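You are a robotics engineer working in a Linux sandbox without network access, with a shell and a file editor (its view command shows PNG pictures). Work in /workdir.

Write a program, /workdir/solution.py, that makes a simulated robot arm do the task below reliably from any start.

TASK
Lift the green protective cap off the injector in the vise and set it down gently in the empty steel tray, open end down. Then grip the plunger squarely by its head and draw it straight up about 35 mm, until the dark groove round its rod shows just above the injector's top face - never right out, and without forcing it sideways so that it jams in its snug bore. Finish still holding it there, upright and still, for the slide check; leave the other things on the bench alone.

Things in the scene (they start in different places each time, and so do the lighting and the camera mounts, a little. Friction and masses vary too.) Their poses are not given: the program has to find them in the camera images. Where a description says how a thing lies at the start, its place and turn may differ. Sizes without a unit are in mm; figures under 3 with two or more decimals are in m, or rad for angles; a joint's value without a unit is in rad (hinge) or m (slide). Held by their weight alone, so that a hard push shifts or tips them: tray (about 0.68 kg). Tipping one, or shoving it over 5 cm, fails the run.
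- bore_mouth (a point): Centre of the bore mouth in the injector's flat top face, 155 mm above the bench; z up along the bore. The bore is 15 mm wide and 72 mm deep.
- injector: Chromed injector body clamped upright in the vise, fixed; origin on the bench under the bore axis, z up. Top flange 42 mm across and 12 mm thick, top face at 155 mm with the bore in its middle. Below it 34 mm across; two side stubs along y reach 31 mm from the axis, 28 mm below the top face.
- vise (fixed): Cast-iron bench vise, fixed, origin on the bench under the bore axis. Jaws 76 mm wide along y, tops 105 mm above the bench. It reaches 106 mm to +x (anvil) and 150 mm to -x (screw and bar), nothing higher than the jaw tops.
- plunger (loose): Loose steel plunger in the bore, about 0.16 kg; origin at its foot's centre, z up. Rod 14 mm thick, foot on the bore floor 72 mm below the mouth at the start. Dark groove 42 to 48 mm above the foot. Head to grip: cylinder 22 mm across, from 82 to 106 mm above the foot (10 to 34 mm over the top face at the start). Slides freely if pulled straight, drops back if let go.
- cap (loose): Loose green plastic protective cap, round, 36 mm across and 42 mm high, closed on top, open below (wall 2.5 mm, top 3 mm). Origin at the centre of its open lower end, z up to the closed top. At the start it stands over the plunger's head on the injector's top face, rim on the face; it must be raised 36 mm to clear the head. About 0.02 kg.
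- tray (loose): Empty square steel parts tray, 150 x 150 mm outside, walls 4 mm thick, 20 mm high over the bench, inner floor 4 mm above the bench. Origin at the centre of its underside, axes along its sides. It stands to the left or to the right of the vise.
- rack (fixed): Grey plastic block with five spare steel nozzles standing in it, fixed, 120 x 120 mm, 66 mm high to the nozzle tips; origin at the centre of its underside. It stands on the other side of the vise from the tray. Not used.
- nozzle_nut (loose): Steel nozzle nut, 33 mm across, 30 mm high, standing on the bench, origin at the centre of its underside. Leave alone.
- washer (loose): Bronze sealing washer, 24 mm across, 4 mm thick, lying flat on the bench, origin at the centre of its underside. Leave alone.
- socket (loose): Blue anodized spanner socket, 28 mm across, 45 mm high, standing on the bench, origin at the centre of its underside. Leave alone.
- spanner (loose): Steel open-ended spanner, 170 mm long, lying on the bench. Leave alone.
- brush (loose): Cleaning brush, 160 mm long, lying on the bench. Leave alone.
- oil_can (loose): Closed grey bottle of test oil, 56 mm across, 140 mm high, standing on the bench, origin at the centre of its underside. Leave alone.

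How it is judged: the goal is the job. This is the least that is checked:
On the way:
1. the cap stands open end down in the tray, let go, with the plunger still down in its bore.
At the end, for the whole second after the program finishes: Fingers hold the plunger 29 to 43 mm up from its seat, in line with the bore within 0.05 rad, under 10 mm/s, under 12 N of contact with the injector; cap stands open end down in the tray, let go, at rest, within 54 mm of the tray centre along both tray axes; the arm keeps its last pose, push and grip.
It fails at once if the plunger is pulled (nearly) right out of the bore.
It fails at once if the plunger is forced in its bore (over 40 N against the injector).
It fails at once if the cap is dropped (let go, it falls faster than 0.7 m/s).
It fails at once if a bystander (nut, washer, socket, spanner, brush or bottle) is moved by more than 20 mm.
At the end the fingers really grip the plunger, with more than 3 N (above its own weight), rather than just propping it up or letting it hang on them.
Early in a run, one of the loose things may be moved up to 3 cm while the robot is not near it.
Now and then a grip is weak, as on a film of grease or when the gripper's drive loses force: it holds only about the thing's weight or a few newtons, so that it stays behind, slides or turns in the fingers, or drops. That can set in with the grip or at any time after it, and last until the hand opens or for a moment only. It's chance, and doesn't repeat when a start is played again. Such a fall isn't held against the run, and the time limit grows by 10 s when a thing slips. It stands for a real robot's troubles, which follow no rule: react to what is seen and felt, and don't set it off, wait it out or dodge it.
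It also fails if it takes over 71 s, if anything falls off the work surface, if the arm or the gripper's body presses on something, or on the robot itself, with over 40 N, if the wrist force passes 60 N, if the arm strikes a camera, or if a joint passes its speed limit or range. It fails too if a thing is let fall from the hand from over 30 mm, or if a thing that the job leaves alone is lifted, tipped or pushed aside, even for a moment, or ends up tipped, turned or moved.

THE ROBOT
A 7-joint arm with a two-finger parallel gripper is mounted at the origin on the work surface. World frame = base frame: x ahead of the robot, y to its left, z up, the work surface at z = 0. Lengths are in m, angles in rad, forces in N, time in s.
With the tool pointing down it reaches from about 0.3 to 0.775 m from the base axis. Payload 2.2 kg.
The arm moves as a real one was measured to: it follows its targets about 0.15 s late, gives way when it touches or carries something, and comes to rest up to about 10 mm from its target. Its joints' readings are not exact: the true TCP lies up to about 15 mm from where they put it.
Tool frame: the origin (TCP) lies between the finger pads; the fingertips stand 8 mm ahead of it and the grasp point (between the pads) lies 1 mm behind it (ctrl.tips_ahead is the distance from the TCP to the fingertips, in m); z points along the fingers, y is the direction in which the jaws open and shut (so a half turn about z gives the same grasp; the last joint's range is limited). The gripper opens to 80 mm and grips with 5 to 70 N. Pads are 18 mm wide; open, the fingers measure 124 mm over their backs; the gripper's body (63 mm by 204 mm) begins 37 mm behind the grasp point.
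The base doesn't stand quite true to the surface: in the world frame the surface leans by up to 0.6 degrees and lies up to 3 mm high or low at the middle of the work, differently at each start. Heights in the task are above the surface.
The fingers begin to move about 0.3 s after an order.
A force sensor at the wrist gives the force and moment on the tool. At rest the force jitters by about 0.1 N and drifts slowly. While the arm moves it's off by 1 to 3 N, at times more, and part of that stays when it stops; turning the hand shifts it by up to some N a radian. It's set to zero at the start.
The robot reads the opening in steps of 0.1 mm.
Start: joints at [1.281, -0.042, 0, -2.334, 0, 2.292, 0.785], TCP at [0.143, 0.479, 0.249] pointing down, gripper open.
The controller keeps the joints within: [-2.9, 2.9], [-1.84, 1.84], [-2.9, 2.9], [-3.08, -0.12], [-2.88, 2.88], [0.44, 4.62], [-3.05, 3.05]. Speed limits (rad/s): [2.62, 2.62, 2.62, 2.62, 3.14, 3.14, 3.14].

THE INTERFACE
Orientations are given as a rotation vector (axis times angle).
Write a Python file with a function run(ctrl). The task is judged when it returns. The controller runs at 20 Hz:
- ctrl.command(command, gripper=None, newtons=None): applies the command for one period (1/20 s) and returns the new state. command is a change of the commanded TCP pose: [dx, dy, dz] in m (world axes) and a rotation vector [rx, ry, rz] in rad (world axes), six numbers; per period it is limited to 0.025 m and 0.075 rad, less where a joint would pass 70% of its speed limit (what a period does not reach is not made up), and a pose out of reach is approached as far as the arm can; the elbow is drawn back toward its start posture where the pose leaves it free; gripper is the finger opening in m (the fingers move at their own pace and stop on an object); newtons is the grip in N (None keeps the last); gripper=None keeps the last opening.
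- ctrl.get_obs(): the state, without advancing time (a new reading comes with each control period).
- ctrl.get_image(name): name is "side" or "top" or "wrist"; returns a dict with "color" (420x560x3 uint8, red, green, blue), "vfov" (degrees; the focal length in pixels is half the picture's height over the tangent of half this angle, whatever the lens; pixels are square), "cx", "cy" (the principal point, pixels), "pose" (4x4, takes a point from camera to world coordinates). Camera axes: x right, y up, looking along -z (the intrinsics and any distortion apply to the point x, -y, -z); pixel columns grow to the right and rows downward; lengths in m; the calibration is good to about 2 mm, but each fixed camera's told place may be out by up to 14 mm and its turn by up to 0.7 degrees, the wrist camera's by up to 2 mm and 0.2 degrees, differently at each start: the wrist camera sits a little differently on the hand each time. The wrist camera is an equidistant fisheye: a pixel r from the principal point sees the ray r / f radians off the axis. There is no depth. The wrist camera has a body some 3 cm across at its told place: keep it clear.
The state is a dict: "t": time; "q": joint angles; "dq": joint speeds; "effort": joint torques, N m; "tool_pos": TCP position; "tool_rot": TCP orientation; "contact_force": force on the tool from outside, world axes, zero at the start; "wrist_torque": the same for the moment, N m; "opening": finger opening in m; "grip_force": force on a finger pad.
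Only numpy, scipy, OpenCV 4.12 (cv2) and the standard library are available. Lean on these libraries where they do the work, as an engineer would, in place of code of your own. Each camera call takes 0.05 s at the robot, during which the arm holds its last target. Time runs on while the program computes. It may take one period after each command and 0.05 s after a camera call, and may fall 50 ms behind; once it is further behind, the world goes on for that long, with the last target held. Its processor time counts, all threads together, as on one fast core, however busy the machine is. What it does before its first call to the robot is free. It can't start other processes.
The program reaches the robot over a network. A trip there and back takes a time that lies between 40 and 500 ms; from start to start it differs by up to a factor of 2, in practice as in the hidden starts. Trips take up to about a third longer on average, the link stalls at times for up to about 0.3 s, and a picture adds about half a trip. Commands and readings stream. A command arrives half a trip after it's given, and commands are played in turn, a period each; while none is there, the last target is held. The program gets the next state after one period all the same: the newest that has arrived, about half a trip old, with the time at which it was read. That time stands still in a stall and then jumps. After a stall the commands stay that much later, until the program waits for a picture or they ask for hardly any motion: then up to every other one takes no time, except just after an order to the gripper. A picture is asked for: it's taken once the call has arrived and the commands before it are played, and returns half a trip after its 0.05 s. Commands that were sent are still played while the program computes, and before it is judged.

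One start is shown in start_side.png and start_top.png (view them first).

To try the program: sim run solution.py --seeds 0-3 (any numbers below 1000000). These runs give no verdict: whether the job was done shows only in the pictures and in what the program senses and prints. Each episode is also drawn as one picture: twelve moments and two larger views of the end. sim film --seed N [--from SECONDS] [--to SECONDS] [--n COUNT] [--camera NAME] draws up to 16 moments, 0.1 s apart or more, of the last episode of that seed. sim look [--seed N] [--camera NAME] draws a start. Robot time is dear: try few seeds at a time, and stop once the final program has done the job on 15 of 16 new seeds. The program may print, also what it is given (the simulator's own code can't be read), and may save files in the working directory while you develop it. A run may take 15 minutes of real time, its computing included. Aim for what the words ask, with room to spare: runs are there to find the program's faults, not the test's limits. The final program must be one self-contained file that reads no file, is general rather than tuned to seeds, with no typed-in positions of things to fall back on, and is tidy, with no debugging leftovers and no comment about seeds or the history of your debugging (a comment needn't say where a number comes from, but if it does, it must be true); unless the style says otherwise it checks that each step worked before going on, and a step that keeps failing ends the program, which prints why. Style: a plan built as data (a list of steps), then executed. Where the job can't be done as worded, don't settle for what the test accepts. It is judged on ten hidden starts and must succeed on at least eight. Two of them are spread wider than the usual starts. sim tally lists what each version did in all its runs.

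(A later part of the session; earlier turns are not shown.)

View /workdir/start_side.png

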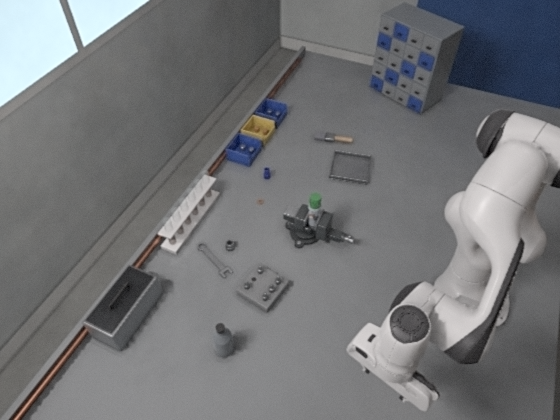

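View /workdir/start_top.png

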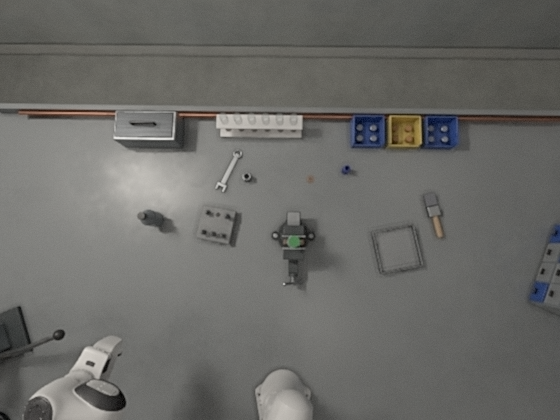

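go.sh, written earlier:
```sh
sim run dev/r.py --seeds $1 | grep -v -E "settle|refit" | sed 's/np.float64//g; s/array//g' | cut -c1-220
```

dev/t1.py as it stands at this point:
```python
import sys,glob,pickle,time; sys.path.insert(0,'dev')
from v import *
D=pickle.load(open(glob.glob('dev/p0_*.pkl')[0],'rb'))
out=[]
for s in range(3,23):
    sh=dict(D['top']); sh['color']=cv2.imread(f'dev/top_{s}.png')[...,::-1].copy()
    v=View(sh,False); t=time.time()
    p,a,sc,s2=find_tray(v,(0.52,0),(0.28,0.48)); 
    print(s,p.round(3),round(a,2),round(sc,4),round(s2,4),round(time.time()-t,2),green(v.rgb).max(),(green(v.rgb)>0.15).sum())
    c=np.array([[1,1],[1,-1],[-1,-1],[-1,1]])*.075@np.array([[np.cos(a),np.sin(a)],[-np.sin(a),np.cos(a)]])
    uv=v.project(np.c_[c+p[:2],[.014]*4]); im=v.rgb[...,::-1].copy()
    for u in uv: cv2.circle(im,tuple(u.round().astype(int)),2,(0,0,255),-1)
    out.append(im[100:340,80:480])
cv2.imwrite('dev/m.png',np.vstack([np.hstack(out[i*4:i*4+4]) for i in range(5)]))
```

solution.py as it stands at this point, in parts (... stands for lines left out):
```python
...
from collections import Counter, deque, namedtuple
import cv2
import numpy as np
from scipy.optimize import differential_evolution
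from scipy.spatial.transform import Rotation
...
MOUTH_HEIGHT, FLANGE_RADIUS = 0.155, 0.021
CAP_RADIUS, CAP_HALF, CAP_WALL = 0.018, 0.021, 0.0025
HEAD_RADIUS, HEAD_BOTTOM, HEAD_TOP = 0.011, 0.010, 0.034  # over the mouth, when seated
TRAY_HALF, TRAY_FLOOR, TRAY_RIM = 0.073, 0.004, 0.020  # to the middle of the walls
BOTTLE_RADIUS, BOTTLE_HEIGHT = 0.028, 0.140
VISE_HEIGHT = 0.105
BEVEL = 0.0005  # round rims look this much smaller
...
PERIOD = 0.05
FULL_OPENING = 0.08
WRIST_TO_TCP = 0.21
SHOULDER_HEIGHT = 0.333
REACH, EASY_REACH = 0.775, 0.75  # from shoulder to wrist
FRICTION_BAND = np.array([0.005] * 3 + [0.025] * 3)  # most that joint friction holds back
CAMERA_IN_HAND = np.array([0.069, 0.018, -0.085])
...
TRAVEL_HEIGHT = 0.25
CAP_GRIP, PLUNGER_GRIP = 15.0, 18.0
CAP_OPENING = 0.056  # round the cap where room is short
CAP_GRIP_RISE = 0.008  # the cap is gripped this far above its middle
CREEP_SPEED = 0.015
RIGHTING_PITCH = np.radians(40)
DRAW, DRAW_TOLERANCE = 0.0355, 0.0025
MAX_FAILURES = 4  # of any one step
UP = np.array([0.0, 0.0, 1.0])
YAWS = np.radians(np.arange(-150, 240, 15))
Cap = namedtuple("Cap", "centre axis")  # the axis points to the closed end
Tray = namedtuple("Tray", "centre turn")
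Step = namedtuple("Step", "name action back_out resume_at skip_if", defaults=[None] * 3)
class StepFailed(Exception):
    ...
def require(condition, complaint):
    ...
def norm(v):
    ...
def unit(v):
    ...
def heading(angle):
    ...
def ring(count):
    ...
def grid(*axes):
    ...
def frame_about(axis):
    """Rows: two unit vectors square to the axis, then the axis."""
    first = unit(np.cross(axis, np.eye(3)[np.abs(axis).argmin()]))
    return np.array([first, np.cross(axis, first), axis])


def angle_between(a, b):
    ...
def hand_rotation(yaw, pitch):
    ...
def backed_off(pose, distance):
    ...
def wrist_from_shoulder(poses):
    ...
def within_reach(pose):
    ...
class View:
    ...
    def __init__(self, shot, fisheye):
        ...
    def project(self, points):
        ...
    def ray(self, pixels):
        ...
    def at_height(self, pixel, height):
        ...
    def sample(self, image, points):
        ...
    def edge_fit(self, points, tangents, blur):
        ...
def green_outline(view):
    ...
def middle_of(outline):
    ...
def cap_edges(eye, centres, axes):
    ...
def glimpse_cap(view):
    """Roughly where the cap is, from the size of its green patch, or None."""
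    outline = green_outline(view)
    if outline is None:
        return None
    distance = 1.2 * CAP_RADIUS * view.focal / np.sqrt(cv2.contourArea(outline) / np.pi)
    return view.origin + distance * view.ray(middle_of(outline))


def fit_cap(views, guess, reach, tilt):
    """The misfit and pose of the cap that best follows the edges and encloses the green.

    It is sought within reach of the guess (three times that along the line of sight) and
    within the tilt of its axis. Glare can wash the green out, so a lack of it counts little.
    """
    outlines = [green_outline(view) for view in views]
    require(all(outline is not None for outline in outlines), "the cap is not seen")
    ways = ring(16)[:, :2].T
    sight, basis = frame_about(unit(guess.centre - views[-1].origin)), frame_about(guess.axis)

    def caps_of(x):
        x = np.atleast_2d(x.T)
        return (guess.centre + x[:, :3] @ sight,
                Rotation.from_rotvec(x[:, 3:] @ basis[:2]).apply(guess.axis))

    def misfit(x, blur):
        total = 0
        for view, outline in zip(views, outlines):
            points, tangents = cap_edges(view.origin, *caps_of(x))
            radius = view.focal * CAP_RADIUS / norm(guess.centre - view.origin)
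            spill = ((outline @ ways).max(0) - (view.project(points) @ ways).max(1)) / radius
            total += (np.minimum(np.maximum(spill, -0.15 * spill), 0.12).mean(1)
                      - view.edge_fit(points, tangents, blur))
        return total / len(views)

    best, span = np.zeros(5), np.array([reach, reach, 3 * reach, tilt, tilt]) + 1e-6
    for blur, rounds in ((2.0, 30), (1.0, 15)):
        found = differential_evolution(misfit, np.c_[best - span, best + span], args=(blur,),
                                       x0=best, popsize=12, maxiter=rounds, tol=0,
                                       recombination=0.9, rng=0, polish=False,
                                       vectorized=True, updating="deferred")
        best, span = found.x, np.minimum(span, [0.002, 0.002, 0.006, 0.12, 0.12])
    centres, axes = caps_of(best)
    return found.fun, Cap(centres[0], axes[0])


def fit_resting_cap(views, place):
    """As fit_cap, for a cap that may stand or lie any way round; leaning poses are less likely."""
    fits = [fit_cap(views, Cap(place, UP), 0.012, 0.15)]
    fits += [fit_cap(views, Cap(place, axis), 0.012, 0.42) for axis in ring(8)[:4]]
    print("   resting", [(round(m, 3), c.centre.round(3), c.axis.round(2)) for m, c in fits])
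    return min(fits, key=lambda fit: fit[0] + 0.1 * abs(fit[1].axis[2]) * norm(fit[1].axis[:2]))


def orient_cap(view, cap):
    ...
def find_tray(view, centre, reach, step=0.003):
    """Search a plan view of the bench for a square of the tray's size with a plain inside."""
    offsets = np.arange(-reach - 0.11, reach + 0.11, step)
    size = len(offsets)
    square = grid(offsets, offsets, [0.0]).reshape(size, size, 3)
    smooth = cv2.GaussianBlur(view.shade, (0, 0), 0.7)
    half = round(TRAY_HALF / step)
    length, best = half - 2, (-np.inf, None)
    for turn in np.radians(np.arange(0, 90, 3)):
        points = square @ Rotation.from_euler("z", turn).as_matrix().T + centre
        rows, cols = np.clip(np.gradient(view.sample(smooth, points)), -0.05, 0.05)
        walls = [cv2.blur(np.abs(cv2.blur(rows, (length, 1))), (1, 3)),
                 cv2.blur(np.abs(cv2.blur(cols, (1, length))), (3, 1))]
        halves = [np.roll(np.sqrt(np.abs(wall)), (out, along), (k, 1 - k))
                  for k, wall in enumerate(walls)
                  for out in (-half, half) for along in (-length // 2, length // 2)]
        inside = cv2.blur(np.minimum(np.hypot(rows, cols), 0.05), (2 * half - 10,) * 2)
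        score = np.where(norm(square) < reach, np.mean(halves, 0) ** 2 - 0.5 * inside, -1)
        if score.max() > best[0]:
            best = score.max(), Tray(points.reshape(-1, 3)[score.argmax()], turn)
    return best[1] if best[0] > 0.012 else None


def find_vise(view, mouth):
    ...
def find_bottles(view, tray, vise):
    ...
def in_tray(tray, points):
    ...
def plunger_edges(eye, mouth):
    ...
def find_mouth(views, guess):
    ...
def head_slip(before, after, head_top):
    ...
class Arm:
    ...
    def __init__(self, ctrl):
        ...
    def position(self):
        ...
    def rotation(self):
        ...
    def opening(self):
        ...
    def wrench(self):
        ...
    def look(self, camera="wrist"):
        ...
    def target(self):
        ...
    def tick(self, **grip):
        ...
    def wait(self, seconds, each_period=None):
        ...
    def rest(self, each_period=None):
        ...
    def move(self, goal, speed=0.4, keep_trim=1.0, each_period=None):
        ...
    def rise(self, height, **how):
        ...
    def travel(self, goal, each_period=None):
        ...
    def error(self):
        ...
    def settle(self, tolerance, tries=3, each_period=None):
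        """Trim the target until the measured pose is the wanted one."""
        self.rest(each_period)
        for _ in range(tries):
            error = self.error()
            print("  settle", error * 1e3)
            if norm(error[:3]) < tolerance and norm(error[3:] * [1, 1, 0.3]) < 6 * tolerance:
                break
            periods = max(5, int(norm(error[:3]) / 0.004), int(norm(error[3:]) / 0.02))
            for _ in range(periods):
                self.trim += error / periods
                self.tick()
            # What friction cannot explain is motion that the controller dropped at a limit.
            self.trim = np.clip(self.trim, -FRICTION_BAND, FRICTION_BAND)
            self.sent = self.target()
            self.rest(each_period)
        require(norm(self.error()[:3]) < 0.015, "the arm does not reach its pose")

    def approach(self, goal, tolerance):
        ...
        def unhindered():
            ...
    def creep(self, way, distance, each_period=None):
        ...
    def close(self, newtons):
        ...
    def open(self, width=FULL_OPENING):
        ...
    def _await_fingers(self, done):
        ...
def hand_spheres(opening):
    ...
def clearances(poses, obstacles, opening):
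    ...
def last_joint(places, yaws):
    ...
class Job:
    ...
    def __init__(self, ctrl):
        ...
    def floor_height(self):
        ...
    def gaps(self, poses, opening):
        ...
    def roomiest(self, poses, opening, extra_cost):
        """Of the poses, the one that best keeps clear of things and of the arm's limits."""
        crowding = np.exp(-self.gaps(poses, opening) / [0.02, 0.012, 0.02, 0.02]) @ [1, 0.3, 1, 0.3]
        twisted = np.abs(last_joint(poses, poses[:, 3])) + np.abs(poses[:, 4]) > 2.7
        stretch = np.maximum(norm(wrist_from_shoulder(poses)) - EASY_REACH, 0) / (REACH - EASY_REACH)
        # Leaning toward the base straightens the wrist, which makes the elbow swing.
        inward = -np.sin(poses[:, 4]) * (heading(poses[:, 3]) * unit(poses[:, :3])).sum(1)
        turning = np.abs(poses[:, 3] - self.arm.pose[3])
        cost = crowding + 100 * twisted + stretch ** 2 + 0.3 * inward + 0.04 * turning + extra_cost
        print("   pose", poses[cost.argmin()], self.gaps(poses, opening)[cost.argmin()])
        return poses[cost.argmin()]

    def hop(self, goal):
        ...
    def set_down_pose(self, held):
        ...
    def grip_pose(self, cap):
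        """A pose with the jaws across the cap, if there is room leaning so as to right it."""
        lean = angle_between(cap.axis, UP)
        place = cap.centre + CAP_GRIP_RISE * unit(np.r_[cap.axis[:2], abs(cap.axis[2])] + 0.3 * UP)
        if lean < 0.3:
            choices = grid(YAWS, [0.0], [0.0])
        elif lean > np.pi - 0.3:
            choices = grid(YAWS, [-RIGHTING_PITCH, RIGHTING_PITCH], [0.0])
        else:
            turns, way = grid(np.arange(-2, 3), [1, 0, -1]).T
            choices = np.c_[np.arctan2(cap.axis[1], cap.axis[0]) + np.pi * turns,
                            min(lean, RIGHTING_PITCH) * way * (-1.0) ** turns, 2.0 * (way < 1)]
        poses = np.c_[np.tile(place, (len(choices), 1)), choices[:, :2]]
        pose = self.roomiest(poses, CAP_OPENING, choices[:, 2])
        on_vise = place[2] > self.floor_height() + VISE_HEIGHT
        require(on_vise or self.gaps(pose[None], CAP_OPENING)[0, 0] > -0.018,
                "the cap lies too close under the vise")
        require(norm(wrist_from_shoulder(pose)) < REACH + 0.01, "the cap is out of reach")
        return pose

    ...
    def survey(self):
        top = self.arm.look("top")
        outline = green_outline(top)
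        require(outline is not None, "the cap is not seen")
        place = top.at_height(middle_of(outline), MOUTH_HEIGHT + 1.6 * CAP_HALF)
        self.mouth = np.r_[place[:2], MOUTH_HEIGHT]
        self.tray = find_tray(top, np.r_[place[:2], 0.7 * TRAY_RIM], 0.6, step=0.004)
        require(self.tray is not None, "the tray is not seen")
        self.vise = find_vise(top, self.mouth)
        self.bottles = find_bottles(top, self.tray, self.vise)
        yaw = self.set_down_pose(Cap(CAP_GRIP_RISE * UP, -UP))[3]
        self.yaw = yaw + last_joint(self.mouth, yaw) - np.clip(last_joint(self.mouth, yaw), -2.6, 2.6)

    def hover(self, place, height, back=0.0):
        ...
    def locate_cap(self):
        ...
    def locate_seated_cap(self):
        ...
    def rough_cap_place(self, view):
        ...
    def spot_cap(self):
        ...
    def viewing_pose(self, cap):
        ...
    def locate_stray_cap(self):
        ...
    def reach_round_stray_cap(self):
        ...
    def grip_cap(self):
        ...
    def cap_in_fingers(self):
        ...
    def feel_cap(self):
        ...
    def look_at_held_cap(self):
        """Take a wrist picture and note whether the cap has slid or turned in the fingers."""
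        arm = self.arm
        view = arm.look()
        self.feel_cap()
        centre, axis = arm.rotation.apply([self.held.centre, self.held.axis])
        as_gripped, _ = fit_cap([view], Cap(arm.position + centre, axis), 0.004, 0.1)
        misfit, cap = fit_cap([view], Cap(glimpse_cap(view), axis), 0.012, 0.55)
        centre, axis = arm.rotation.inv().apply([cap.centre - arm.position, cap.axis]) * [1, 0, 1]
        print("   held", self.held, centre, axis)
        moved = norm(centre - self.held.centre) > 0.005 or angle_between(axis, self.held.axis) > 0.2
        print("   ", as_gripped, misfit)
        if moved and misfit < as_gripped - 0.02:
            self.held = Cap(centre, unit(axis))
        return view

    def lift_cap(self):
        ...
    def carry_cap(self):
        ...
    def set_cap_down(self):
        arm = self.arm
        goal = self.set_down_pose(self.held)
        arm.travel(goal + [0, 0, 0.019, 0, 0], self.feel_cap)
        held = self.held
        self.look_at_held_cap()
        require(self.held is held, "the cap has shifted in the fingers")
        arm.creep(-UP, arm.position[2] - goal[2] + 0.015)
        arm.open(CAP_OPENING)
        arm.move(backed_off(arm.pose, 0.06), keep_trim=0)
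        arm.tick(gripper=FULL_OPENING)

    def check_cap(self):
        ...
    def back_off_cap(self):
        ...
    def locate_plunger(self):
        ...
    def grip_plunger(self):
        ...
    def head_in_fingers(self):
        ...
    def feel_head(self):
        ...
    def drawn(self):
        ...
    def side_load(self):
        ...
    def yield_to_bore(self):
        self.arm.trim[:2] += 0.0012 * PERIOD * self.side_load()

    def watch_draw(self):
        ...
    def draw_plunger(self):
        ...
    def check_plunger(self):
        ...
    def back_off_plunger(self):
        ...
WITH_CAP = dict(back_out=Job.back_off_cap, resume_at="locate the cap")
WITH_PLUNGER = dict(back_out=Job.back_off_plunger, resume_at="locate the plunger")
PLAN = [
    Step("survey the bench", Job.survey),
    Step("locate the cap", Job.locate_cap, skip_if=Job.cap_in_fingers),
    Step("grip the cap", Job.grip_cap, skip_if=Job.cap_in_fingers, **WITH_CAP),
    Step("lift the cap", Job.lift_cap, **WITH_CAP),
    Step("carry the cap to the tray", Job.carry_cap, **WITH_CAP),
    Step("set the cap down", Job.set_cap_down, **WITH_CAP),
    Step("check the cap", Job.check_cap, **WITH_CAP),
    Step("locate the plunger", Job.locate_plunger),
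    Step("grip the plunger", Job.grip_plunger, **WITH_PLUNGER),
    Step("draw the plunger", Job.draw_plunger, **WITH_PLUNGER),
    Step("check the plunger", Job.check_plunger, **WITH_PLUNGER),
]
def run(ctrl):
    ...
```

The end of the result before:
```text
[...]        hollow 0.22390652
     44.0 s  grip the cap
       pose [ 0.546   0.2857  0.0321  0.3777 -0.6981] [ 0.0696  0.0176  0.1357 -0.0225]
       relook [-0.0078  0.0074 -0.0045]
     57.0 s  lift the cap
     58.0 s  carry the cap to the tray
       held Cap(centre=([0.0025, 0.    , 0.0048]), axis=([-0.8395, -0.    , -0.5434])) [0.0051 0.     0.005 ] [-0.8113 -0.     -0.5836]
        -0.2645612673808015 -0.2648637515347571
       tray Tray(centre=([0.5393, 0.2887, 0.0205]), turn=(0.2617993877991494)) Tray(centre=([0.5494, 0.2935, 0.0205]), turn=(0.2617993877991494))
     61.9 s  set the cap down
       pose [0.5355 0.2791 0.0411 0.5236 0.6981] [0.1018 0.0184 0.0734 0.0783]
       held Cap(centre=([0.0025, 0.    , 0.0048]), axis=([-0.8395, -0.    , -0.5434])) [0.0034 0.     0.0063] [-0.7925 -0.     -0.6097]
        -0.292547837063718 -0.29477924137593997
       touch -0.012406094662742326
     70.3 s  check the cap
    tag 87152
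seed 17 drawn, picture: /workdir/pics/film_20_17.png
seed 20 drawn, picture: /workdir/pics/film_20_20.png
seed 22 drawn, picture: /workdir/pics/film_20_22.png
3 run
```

```bash
cd /workdir && python3 - <<'E'
s=open('solution.py').read()
def sub(a,b,new):
    global s
    i=s.index(a); j=s.index(b,i) if b else len(s); s=s[:i]+new+s[j:]
def rep(a,b):
    global s
    assert a in s,a
    s=s.replace(a,b)
sub('''    """Rows: two unit''',"    return np.array([first",'''    """Rows: two unit vectors square to the axis (the first level if it can be), then the axis."""
    first = unit(np.cross(axis, UP if abs(axis[2]) < 0.9 else [1.0, 0, 0]))
''')
rep("np.array([reach, reach, 3 * reach, tilt, tilt]) + 1e-6","np.r_[reach, reach, 3 * reach, np.broadcast_to(tilt, 2)] + 1e-6")
rep("Cap(place, axis), 0.012, 0.42)","Cap(place, axis), 0.012, (0.15, 0.42))")
sub('''    """As fit_cap, for''',"    fits = [",'''    """As fit_cap, for a cap that may stand, or lie any way round."""\n''')
rep("fit[0] + 0.1 * abs(fit[1].axis[2]) * norm(fit[1].axis[:2]))","fit[0])")
sub("        as_gripped, _ = fit_cap","        return view",'''        misfit, cap = fit_cap([view], Cap(arm.position + centre, axis), 0.004, 0.1)
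        turned_misfit, turned = fit_cap([view], Cap(cap.centre, axis), 0.01, 0.55)
        cap = turned if turned_misfit < misfit - 0.02 else cap
        centre, axis = arm.rotation.inv().apply([cap.centre - arm.position, cap.axis]) * [1, 0, 1]
        print("   held", self.held, centre, axis, misfit, turned_misfit)
        if norm(centre - self.held.centre) > 0.006 or angle_between(axis, self.held.axis) > 0.2:
            self.held = Cap(centre, unit(axis))
''')
rep('''            self.trim = np.clip(self.trim, -FRICTION_BAND, FRICTION_BAND)
''','''            dropped = (np.abs(self.trim) > 2 * FRICTION_BAND).any()
            self.trim = np.clip(self.trim, -FRICTION_BAND, FRICTION_BAND) * (not dropped)
''')
rep('''        self.arm.trim[:2] += 0.0012 * PERIOD * self.side_load()
''','''        """Give way to the bore's push, while keeping the hand upright."""
        self.arm.trim[:2] += 0.0012 * PERIOD * self.side_load()
        self.arm.trim[3:5] += 0.7 * PERIOD * self.arm.error()[3:5]
''')
rep("        crowding = np.exp(-self.gaps(poses, opening) / [0.02, 0.012, 0.02, 0.02]) @ [1, 0.3, 1, 0.3]\n",
"        nearness = np.exp(-self.gaps(poses, opening) / [0.02, 0.012, 0.02, 0.02])\n        crowding = np.minimum(nearness, [100, 4, 100, 2]) @ [1, 0.3, 1, 0.3]\n")
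rep("2.0 * (way < 1)","3.0 * (way < 1)")
rep('''        arm.creep(-UP, arm.position[2] - goal[2] + 0.015)
''','''        for _ in range(2):  # a touch felt well above the floor may have been the sensor's error
            arm.creep(-UP, arm.position[2] - goal[2] + 0.015)
            if arm.position[2] < goal[2] + 0.008:
                break
''')
sub('''        top = self.arm.look("top")''',"        self.mouth = np.r_[place",'''        top = self.arm.look("top")
        view = top if green_outline(top) is not None else self.arm.look("side")
        outline = green_outline(view)
        require(outline is not None, "the cap is not seen")
        place = view.at_height(middle_of(outline), MOUTH_HEIGHT + 1.6 * CAP_HALF)
''')
rep("        score = np.where(norm(square) < reach, np.mean","        possible = (norm(square) < reach) & (np.abs(norm(points[..., :2]) - 0.55) < 0.28)\n        score = np.where(possible, np.mean")
rep("possible = (norm(square) < reach) & (np.abs(norm(points[..., :2]) - 0.55) < 0.28)","possible = (norm(square) < reach) & (norm(points[..., :2]) < REACH + 0.05)")
open('solution.py','w').write(s)
E
for s in $(seq 23 62); do f=$(sim look --seed $s --camera top | awk '{print $2}'); cp $f dev/top_$s.png; done; for s in $(seq 23 42); do f=$(sim look --seed $s --camera side | awk '{print $2}'); cp $f dev/side_$s.png; done
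cat > dev/t7.py <<'E'
import sys,pickle,time,io,contextlib; sys.path.insert(0,'.')
import solution
from solution import *
import glob
D=pickle.load(open(glob.glob('dev/p0_*.pkl')[0],'rb')); out=[]
for s in range(23,63):
    sh=dict(D['top']); sh['color']=cv2.imread(f'dev/top_{s}.png')[...,::-1].copy()
    class C:
        def get_obs(s): return D['obs']
        def get_image(s,n): return sh
    j=Job(C())
    with contextlib.redirect_stdout(io.StringIO()): j.survey(); P=j.set_down_pose(Cap(.008*UP,-UP))
    v=View(sh,False); im=v.rgb[...,::-1].copy(); o=green_outline(v); m=np.ones(v.green.shape,np.uint8); cv2.circle(m,tuple(middle_of(o).astype(int)),14,0,-1)
    other=lambda v,m:cv2.erode(v.green,np.ones((3,3)))[m>0].max().round(3)
    r=[s,cv2.contourArea(o),other(v,m),norm(j.mouth[:2]).round(3),norm(j.tray.centre[:2]).round(3)]
    if s<43:
        sd=dict(D['side']); sd['color']=cv2.imread(f'dev/side_{s}.png')[...,::-1].copy(); w=View(sd,False); o=green_outline(w); m[:]=1; cv2.circle(m,tuple(middle_of(o).astype(int)),16,0,-1); r+=[cv2.contourArea(o),other(w,m)]
    print(*r,end=' | ')
    for g,col in zip([j.vise,j.bottles[:1],j.bottles[1:]],[(0,0,255),(255,0,255),(255,255,0)]):
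        for c in g: cv2.circle(im,tuple(v.project(np.r_[c[:2],0]).round().astype(int)),int(c[2]*275),col)
    for c in hand_spheres(.06): cv2.circle(im,tuple(v.project((hand_rotation(*P[3:]).apply(c[:3])+P[:3])*[1,1,0]).round().astype(int)),int(c[3]*275),(255,0,0))
    out.append(im[125:325,110:450])
cv2.imwrite('dev/m.png',np.vstack([np.hstack(out[i*5:i*5+5]) for i in range(8)]))
E
python3 dev/t7.py
```

View /workdir/dev/m.png

```text
23 122.5 0.032 0.677 0.609 133.0 0.046 | 24 139.5 0.045 0.612 0.504 162.0 0.032 | 25 116.0 0.015 0.618 0.582 109.0 0.03 | 26 141.0 0.045 0.612 0.67 158.0 0.044 | 27 127.0 0.015 0.605 0.549 160.5 0.02 | 28 138.5 0.032 0.704 0.595 112.0 0.035 | 29 137.5 0.029 0.657 0.563 165.5 0.026 | 30 153.0 0.047 0.542 0.597 101.0 0.043 | 31 156.5 0.046 0.592 0.633 173.5 0.043 | 32 145.5 0.042 0.568 0.654 186.5 0.033 | 33 137.5 0.03 0.573 0.65 150.0 0.019 | 34 135.0 0.043 0.464 0.645 137.5 0.037 | 35 135.0 0.025 0.637 0.674 160.5 0.052 | 36 136.5 0.038 0.647 0.562 129.5 0.039 | 37 149.0 0.044 0.499 0.622 179.5 0.032 | 38 125.5 0.031 0.666 0.641 143.0 0.04 | 39 148.5 0.05 0.636 0.568 63.0 0.051 | 40 157.5 0.052 0.706 0.65 176.5 0.043 | 41 144.0 0.057 0.522 0.602 127.5 0.045 | 42 137.0 0.033 0.681 0.659 138.0 0.036 | 43 136.5 0.052 0.477 0.675 | 44 143.0 0.043 0.594 0.605 | 45 160.0 0.038 0.555 0.635 | 46 121.0 0.017 0.545 0.662 | 47 148.5 0.046 0.627 0.63 | 48 153.0 0.029 0.694 0.525 | 49 145.0 0.039 0.677 0.655 | 50 163.5 0.05 0.56 0.638 | 51 128.0 0.022 0.507 0.703 | 52 141.5 0.045 0.508 0.661 | 53 151.5 0.052 0.671 0.677 | 54 110.5 0.037 0.456 0.578 | 55 135.5 0.038 0.583 0.614 | 56 147.5 0.048 0.536 0.719 | 57 145.5 0.039 0.541 0.548 | 58 139.0 0.044 0.61 0.562 | 59 132.0 0.024 0.606 0.508 | 60 112.0 0.014 0.622 0.664 | 61 144.0 0.042 0.591 0.695 | 62 151.5 0.024 0.622 0.543 |
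```

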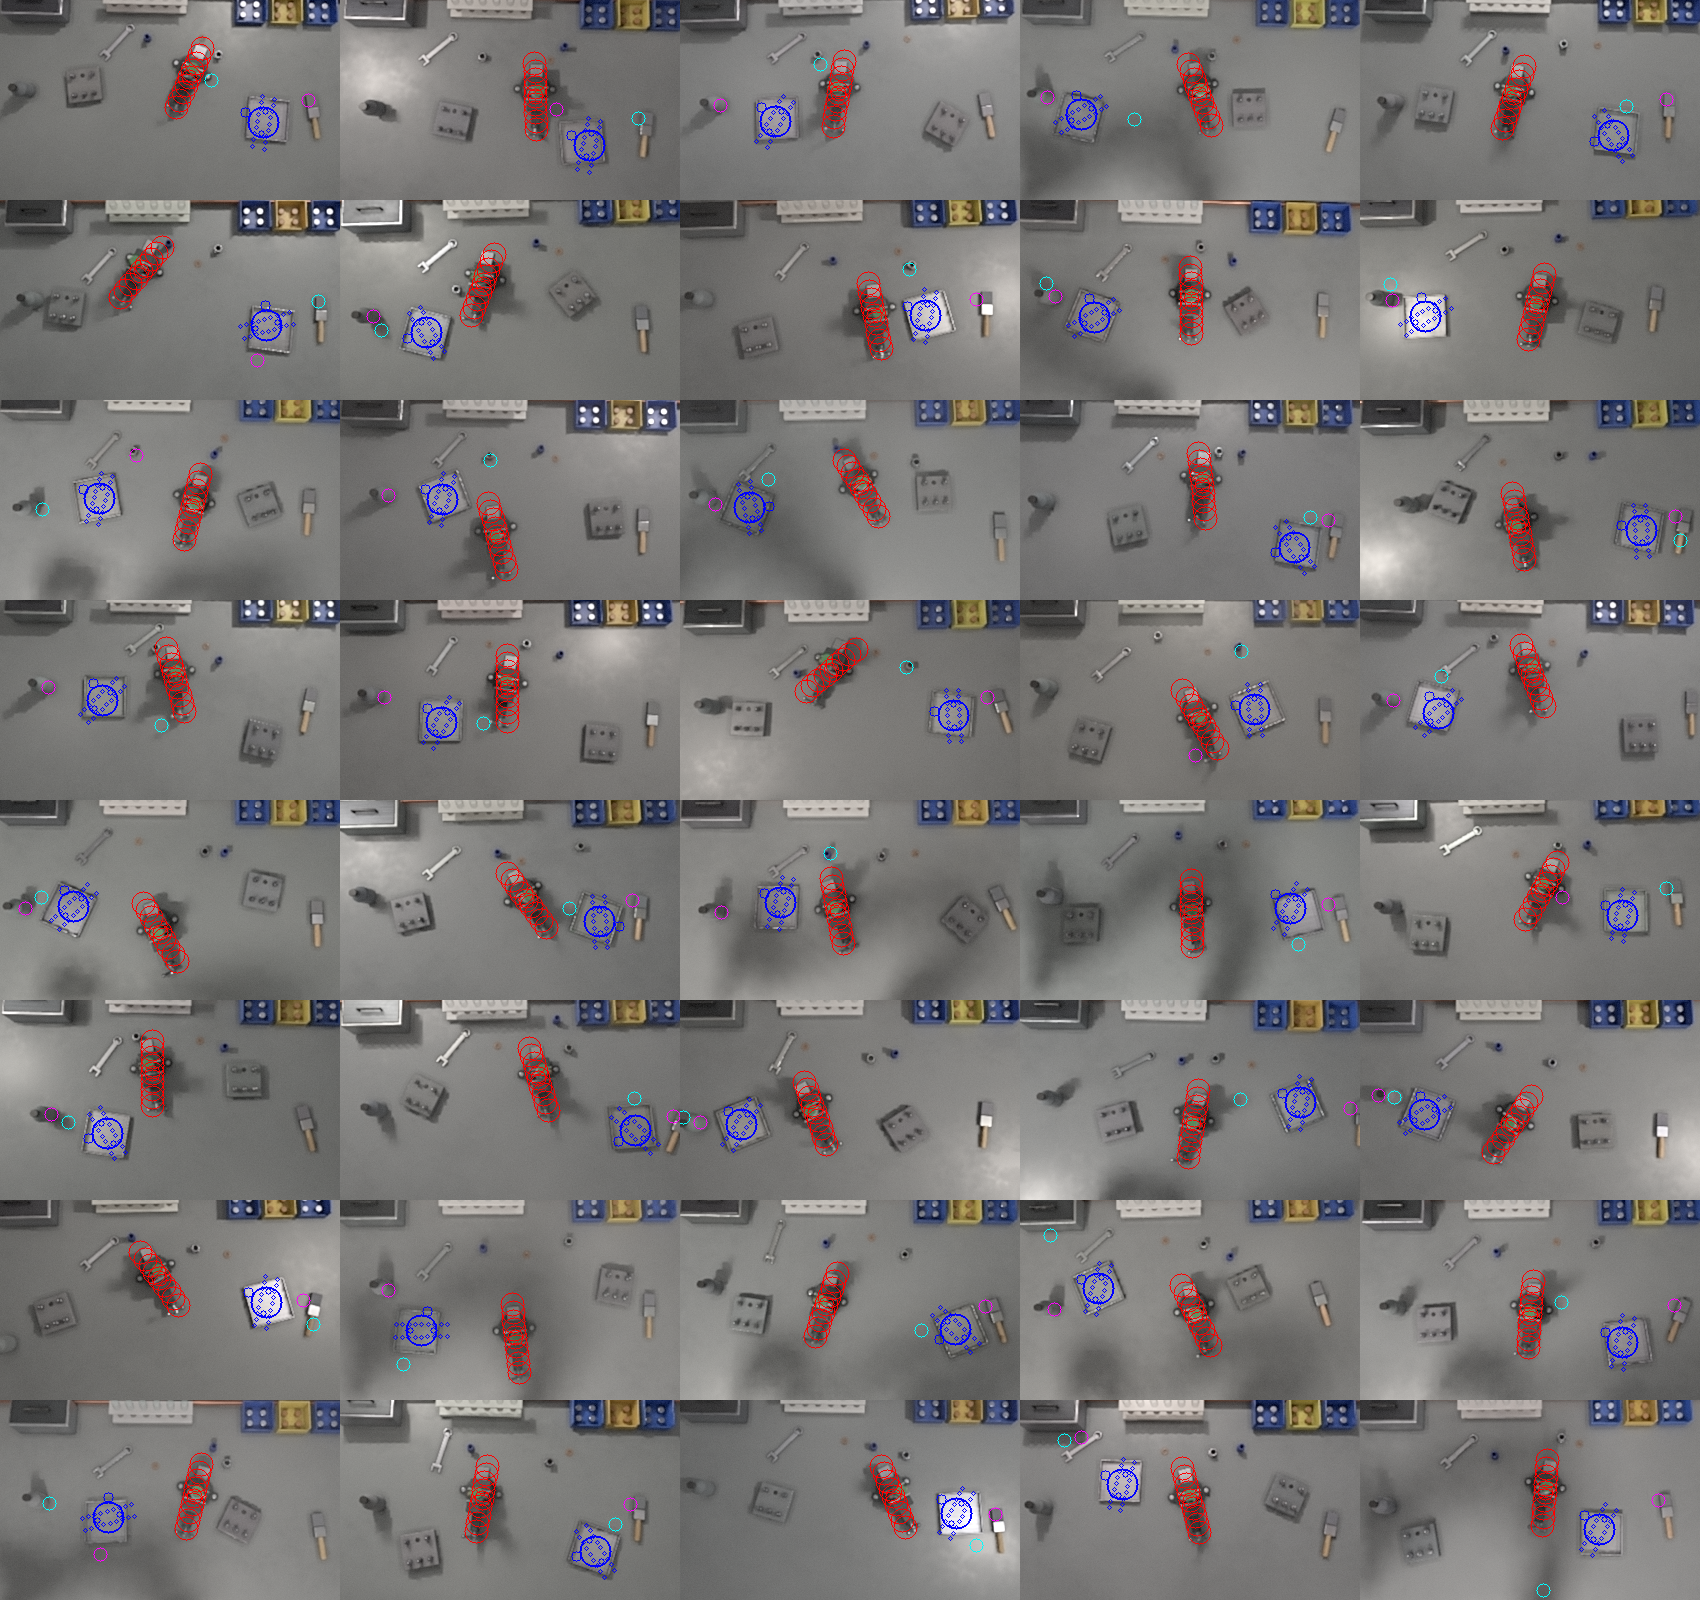

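```bash
cd /workdir && cat > dev/inj.py <<'E'

_d=Job.draw_plunger; _st={'b':0}
def _dd(self):
    if not _st['b']:
        _st['b']=1; print('INJECT plunger'); self.arm.rise(RISE,speed=0.03,keep_trim=-0.7); self.arm.rest(); self.arm.tick(gripper=0.026); self.arm.wait(0.6); self.arm.tick(gripper=0.0); self.arm.wait(0.8); self.arm.pose=self.arm.pose-[0,0,RISE,0,0]; self.arm.trim[2]+=RISE
        a=self.arm; a.pose=a.pose+[0,0,RISE,0,0]; a.trim[2]-=RISE
        a.rise(DRAW-RISE,speed=0.028,each_period=self.watch_draw); a.rest(); return
    _d(self)
PLAN[9]=PLAN[9]._replace(action=_dd)
E
(cat solution.py; echo RISE=0.013; cat dev/inj.py dev/rec.py) > dev/r.py; sh dev/go.sh 35; (cat solution.py; echo RISE=0.032; cat dev/inj.py dev/rec.py) > dev/r.py; sh dev/go.sh 32
```

```text
seed 35: ran (64.43 s, 1.43 s of it while the program computed)
  peaks (forces smoothed over 0.04 s; joint_speed as a share of its limit): {'wrist_N': 5.73, 'joint_speed': 0.21}
  printed:
      0.0 s  survey the bench
       pose [ 0.5728  0.3791  0.033  -1.309   0.    ] [0.2612 0.0316 0.0468 0.0346]
      0.2 s  locate the cap
       cap [ 0.634  -0.0369  0.1834] [ 0.6335 -0.0366  0.1818] -0.23462101273580588
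      7.5 s  grip the cap
     10.0 s  lift the cap
     11.1 s  carry the cap to the tray
       held Cap(centre=([-0.0017,  0.    ,  0.0081]), axis=([-0.0013,  0.    , -1.    ])) [-0.0007  0.      0.0103] [-0.0218 -0.     -0.9998] -0.28363688731144276 -0.2841958775706383
       tray Tray(centre=([0.5709, 0.3752, 0.0198]), turn=(1.2042771838760873)) Tray(centre=([0.5808, 0.3896, 0.0198]), turn=(1.2042771838760873))
     13.5 s  set the cap down
       pose [ 0.5812  0.373   0.0389 -1.309   0.    ] [0.2542 0.0257 0.0487 0.0297]
       held Cap(centre=([-0.0017,  0.    ,  0.0081]), axis=([-0.0013,  0.    , -1.    ])) [-0.0006  0.      0.0104] [-0.0582  0.     -0.9983] -0.2574043240957631 -0.2595752477886304
       touch -0.019411499766394946
     19.7 s  check the cap
       hollow -0.021410704
       placed Cap(centre=([0.5785, 0.3659, 0.0365]), axis=([-0.0107, -0.0703,  0.9975])) [-0.023  -0.0064] 0.026692217574117518 [-0.0107 -0.0703  0.9975]
     20.6 s  locate the plunger
       mouth [ 0.6335 -0.0366  0.1608] [ 0.635  -0.0376  0.1615] [ 0.6345 -0.0376  0.1615] 0.16134591710068158
     26.7 s  grip the plunger
       gripped [-0.0011 -0.0005  0.001  -0.0062  0.0004 -0.0013] [-0.1067 -0.1289  0.0128 -0.0039 -0.0041  0.0028] 0.021835999999999998
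             failed: the grip has gone weak
     33.0 s  locate the plunger
       mouth [ 0.6345 -0.0376  0.1615] [ 0.6335 -0.0381  0.1706] [ 0.6345 -0.0381  0.1629] 0.16236788171904665
     37.1 s  grip the plunger
       gripped [-0.0017  0.0002  0.0018  0.0001 -0.0007 -0.    ] [-0.1027  0.0195 -0.0465  0.0148 -0.0109  0.0019] 0.021526999999999998
     42.1 s  draw the plunger
    INJECT plunger
     46.4 s  check the plunger
       match 0.437021940946579 (13, 28) 2283.5425164687267
             failed: the plunger has slid in the fingers
       touch -0.006680647648994231
     50.6 s  locate the plunger
       mouth [ 0.6345 -0.0381  0.1629] [ 0.6335 -0.0361  0.1566] [ 0.634  -0.0376  0.1615] 0.14280064996745967
     54.7 s  grip the plunger
       gripped [-0.0012 -0.      0.001  -0.0018  0.      0.0006] [ 0.036  -0.0123  0.04    0.0075 -0.0039  0.0026] 0.021526999999999998
     59.5 s  draw the plunger
       draw 0.0077328385942811925 [-0.7465 -1.1911 -2.1836 -0.3304  0.1749  0.0095] [-0.0018 -0.0007  0.0087 -0.0027 -0.0032  0.0011]
       draw -0.0007581721407961053 [-0.4088 -0.7328 -1.8629 -0.1744  0.0756  0.0058] [-0.0015 -0.0004  0.008  -0.0024  0.0011  0.0016]
     62.8 s  check the plunger
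       match 0.9847680926322937 (10, 45) 2264.8618603715236
    plunger held 36.3 mm up, side load 0.7 N
    Done
    tag 30833
seed 35 drawn, picture: /workdir/pics/film_21_35.png
1 run
seed 32: ran (68.59 s, 1.61 s of it while the program computed)
  peaks (forces smoothed over 0.04 s; joint_speed as a share of its limit): {'wrist_N': 5.45, 'joint_speed': 0.57}
  printed:
      0.0 s  survey the bench
       pose [0.5101 0.4034 0.033  3.927  0.    ] [0.2677 0.0342 0.0682 0.0461]
      0.1 s  locate the cap
       cap [ 0.5458 -0.0262  0.1811] [ 0.5447 -0.025   0.1833] -0.2250321716721303
      6.6 s  grip the cap
     11.2 s  lift the cap
     12.3 s  carry the cap to the tray
       held Cap(centre=([0.0009, 0.    , 0.008 ]), axis=([-0.0066, -0.    , -1.    ])) [-0.0004  0.      0.0086] [-0.0168 -0.     -0.9999] -0.2952075658073498 -0.2951974309570477
       tray Tray(centre=([0.5135, 0.3799, 0.0213]), turn=(0.05235987755982989)) Tray(centre=([0.5428, 0.3744, 0.0213]), turn=(0.05235987755982989))
     15.0 s  set the cap down
       pose [0.5434 0.375  0.0404 3.927  0.    ] [0.2681 0.0337 0.0609 0.0256]
       held Cap(centre=([0.0009, 0.    , 0.008 ]), axis=([-0.0066, -0.    , -1.    ])) [-0.      0.      0.0079] [-0.0195  0.     -0.9992] -0.24502658387671997 -0.2453712026453698
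       touch -0.015917734046884888
     21.4 s  check the cap
       hollow 0.09316778
       placed Cap(centre=([0.5381, 0.3695, 0.0361]), axis=([-0.0856, -0.0128,  0.9962])) [-0.005  -0.0046] 0.024862805279351804 [ 0.0856  0.0128 -0.9962]
     22.4 s  locate the plunger
       mouth [ 0.5447 -0.025   0.1623] [ 0.5452 -0.0255  0.1595] [ 0.5452 -0.025   0.1616] 0.1753516028163492
     29.1 s  grip the plunger
       gripped [-0.0008  0.      0.0001 -0.0008  0.0056 -0.0086] [-0.3209  0.1599  0.085   0.022   0.033  -0.002 ] 0.021526999999999998
     33.2 s  draw the plunger
    INJECT plunger
             failed: the head is not between the fingers
     38.5 s  locate the plunger
       mouth [ 0.5452 -0.025   0.1616] [ 0.5447 -0.0255  0.1602] [ 0.5452 -0.025   0.1623] 0.17975013327718256
     42.7 s  grip the plunger
       gripped [-0.0009  0.0001 -0.      0.0005  0.0056  0.0011] [-0.3116  0.4214  0.525   0.0965  0.0897  0.0009] 0.021526999999999998
     47.0 s  draw the plunger
       draw 0.007040200926477995 [-0.0056 -0.9768 -1.5461 -0.3336 -0.0448  0.0066] [-0.0009 -0.0005  0.007  -0.0003 -0.0012  0.0002]
       draw -0.0005758408744926738 [-0.0721 -0.3652 -1.4831 -0.1263  0.0033  0.005 ] [-0.0009 -0.0001  0.0064 -0.0003 -0.0011  0.0008]
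     50.3 s  check the plunger
       match 0.7691141963005066 (11, 41) 2239.8707958379537
             failed: the plunger has slid in the fingers
       touch -0.0021553219467310425
     55.3 s  locate the plunger
       mouth [ 0.5452 -0.025   0.1623] [ 0.5452 -0.0255  0.1581] [ 0.5447 -0.025   0.1616] 0.16989362904541355
     59.5 s  grip the plunger
       gripped [-0.0007  0.0003 -0.      0.      0.0054  0.0035] [-0.3256  0.6482 -0.0193  0.1507  0.0087 -0.0023] 0.021526999999999998
     63.7 s  draw the plunger
       draw 0.0068282671953779 [ 0.0702 -1.001  -1.9515 -0.2401 -0.0675  0.0022] [-0.0012 -0.0002  0.0068 -0.0005 -0.0009  0.0025]
       draw -0.00042265917095028055 [-0.0249 -0.557  -1.7229 -0.2277 -0.0573 -0.0009] [-0.0015 -0.0002  0.0064 -0.0005 -0.0003  0.0024]
     67.0 s  check the plunger
       match 0.9256331920623779 (10, 44) 2240.3252070375875
    plunger held 35.9 mm up, side load 0.9 N
    Done
    tag 49455
seed 32 drawn, picture: /workdir/pics/film_22_32.png
1 run
```

```bash
cd /workdir && python3 - <<'E'
import sys,pickle; sys.path.insert(0,'.')
from solution import *
rows=[]
for tag,idx in (('49455',(5,11,12,15,16)),('30833',(7,10,12,14,17))):
    log,ims=pickle.load(open(f'dev/rec_{tag}.pkl','rb')); print([(i,round(m[2]['t'],1)) for i,m in enumerate(ims)])
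    rows.append(np.hstack([cv2.resize(ims[min(i,len(ims)-1)][1]['color'][190:400,150:320,::-1],None,fx=2.3,fy=2.3,interpolation=cv2.INTER_CUBIC) for i in idx]))
cv2.imwrite('dev/m.png',np.vstack(rows))
E
python3 dev/plot.py 49455 44 68
```

View /workdir/dev/m.png

View /workdir/dev/p.png

```text
[(0, 0.1), (1, 4.3), (2, 6.6), (3, 15.0), (4, 17.8), (5, 22.4), (6, 26.2), (7, 29.1), (8, 33.2), (9, 40.2), (10, 42.7), (11, 47.0), (12, 50.5), (13, 57.2), (14, 59.5), (15, 63.7), (16, 67.2)]
[(0, 0.2), (1, 5.2), (2, 7.5), (3, 13.5), (4, 16.4), (5, 20.6), (6, 24.4), (7, 26.7), (8, 31.6), (9, 34.9), (10, 37.1), (11, 42.1), (12, 46.6), (13, 52.5), (14, 54.7), (15, 59.5), (16, 63.1)]
```

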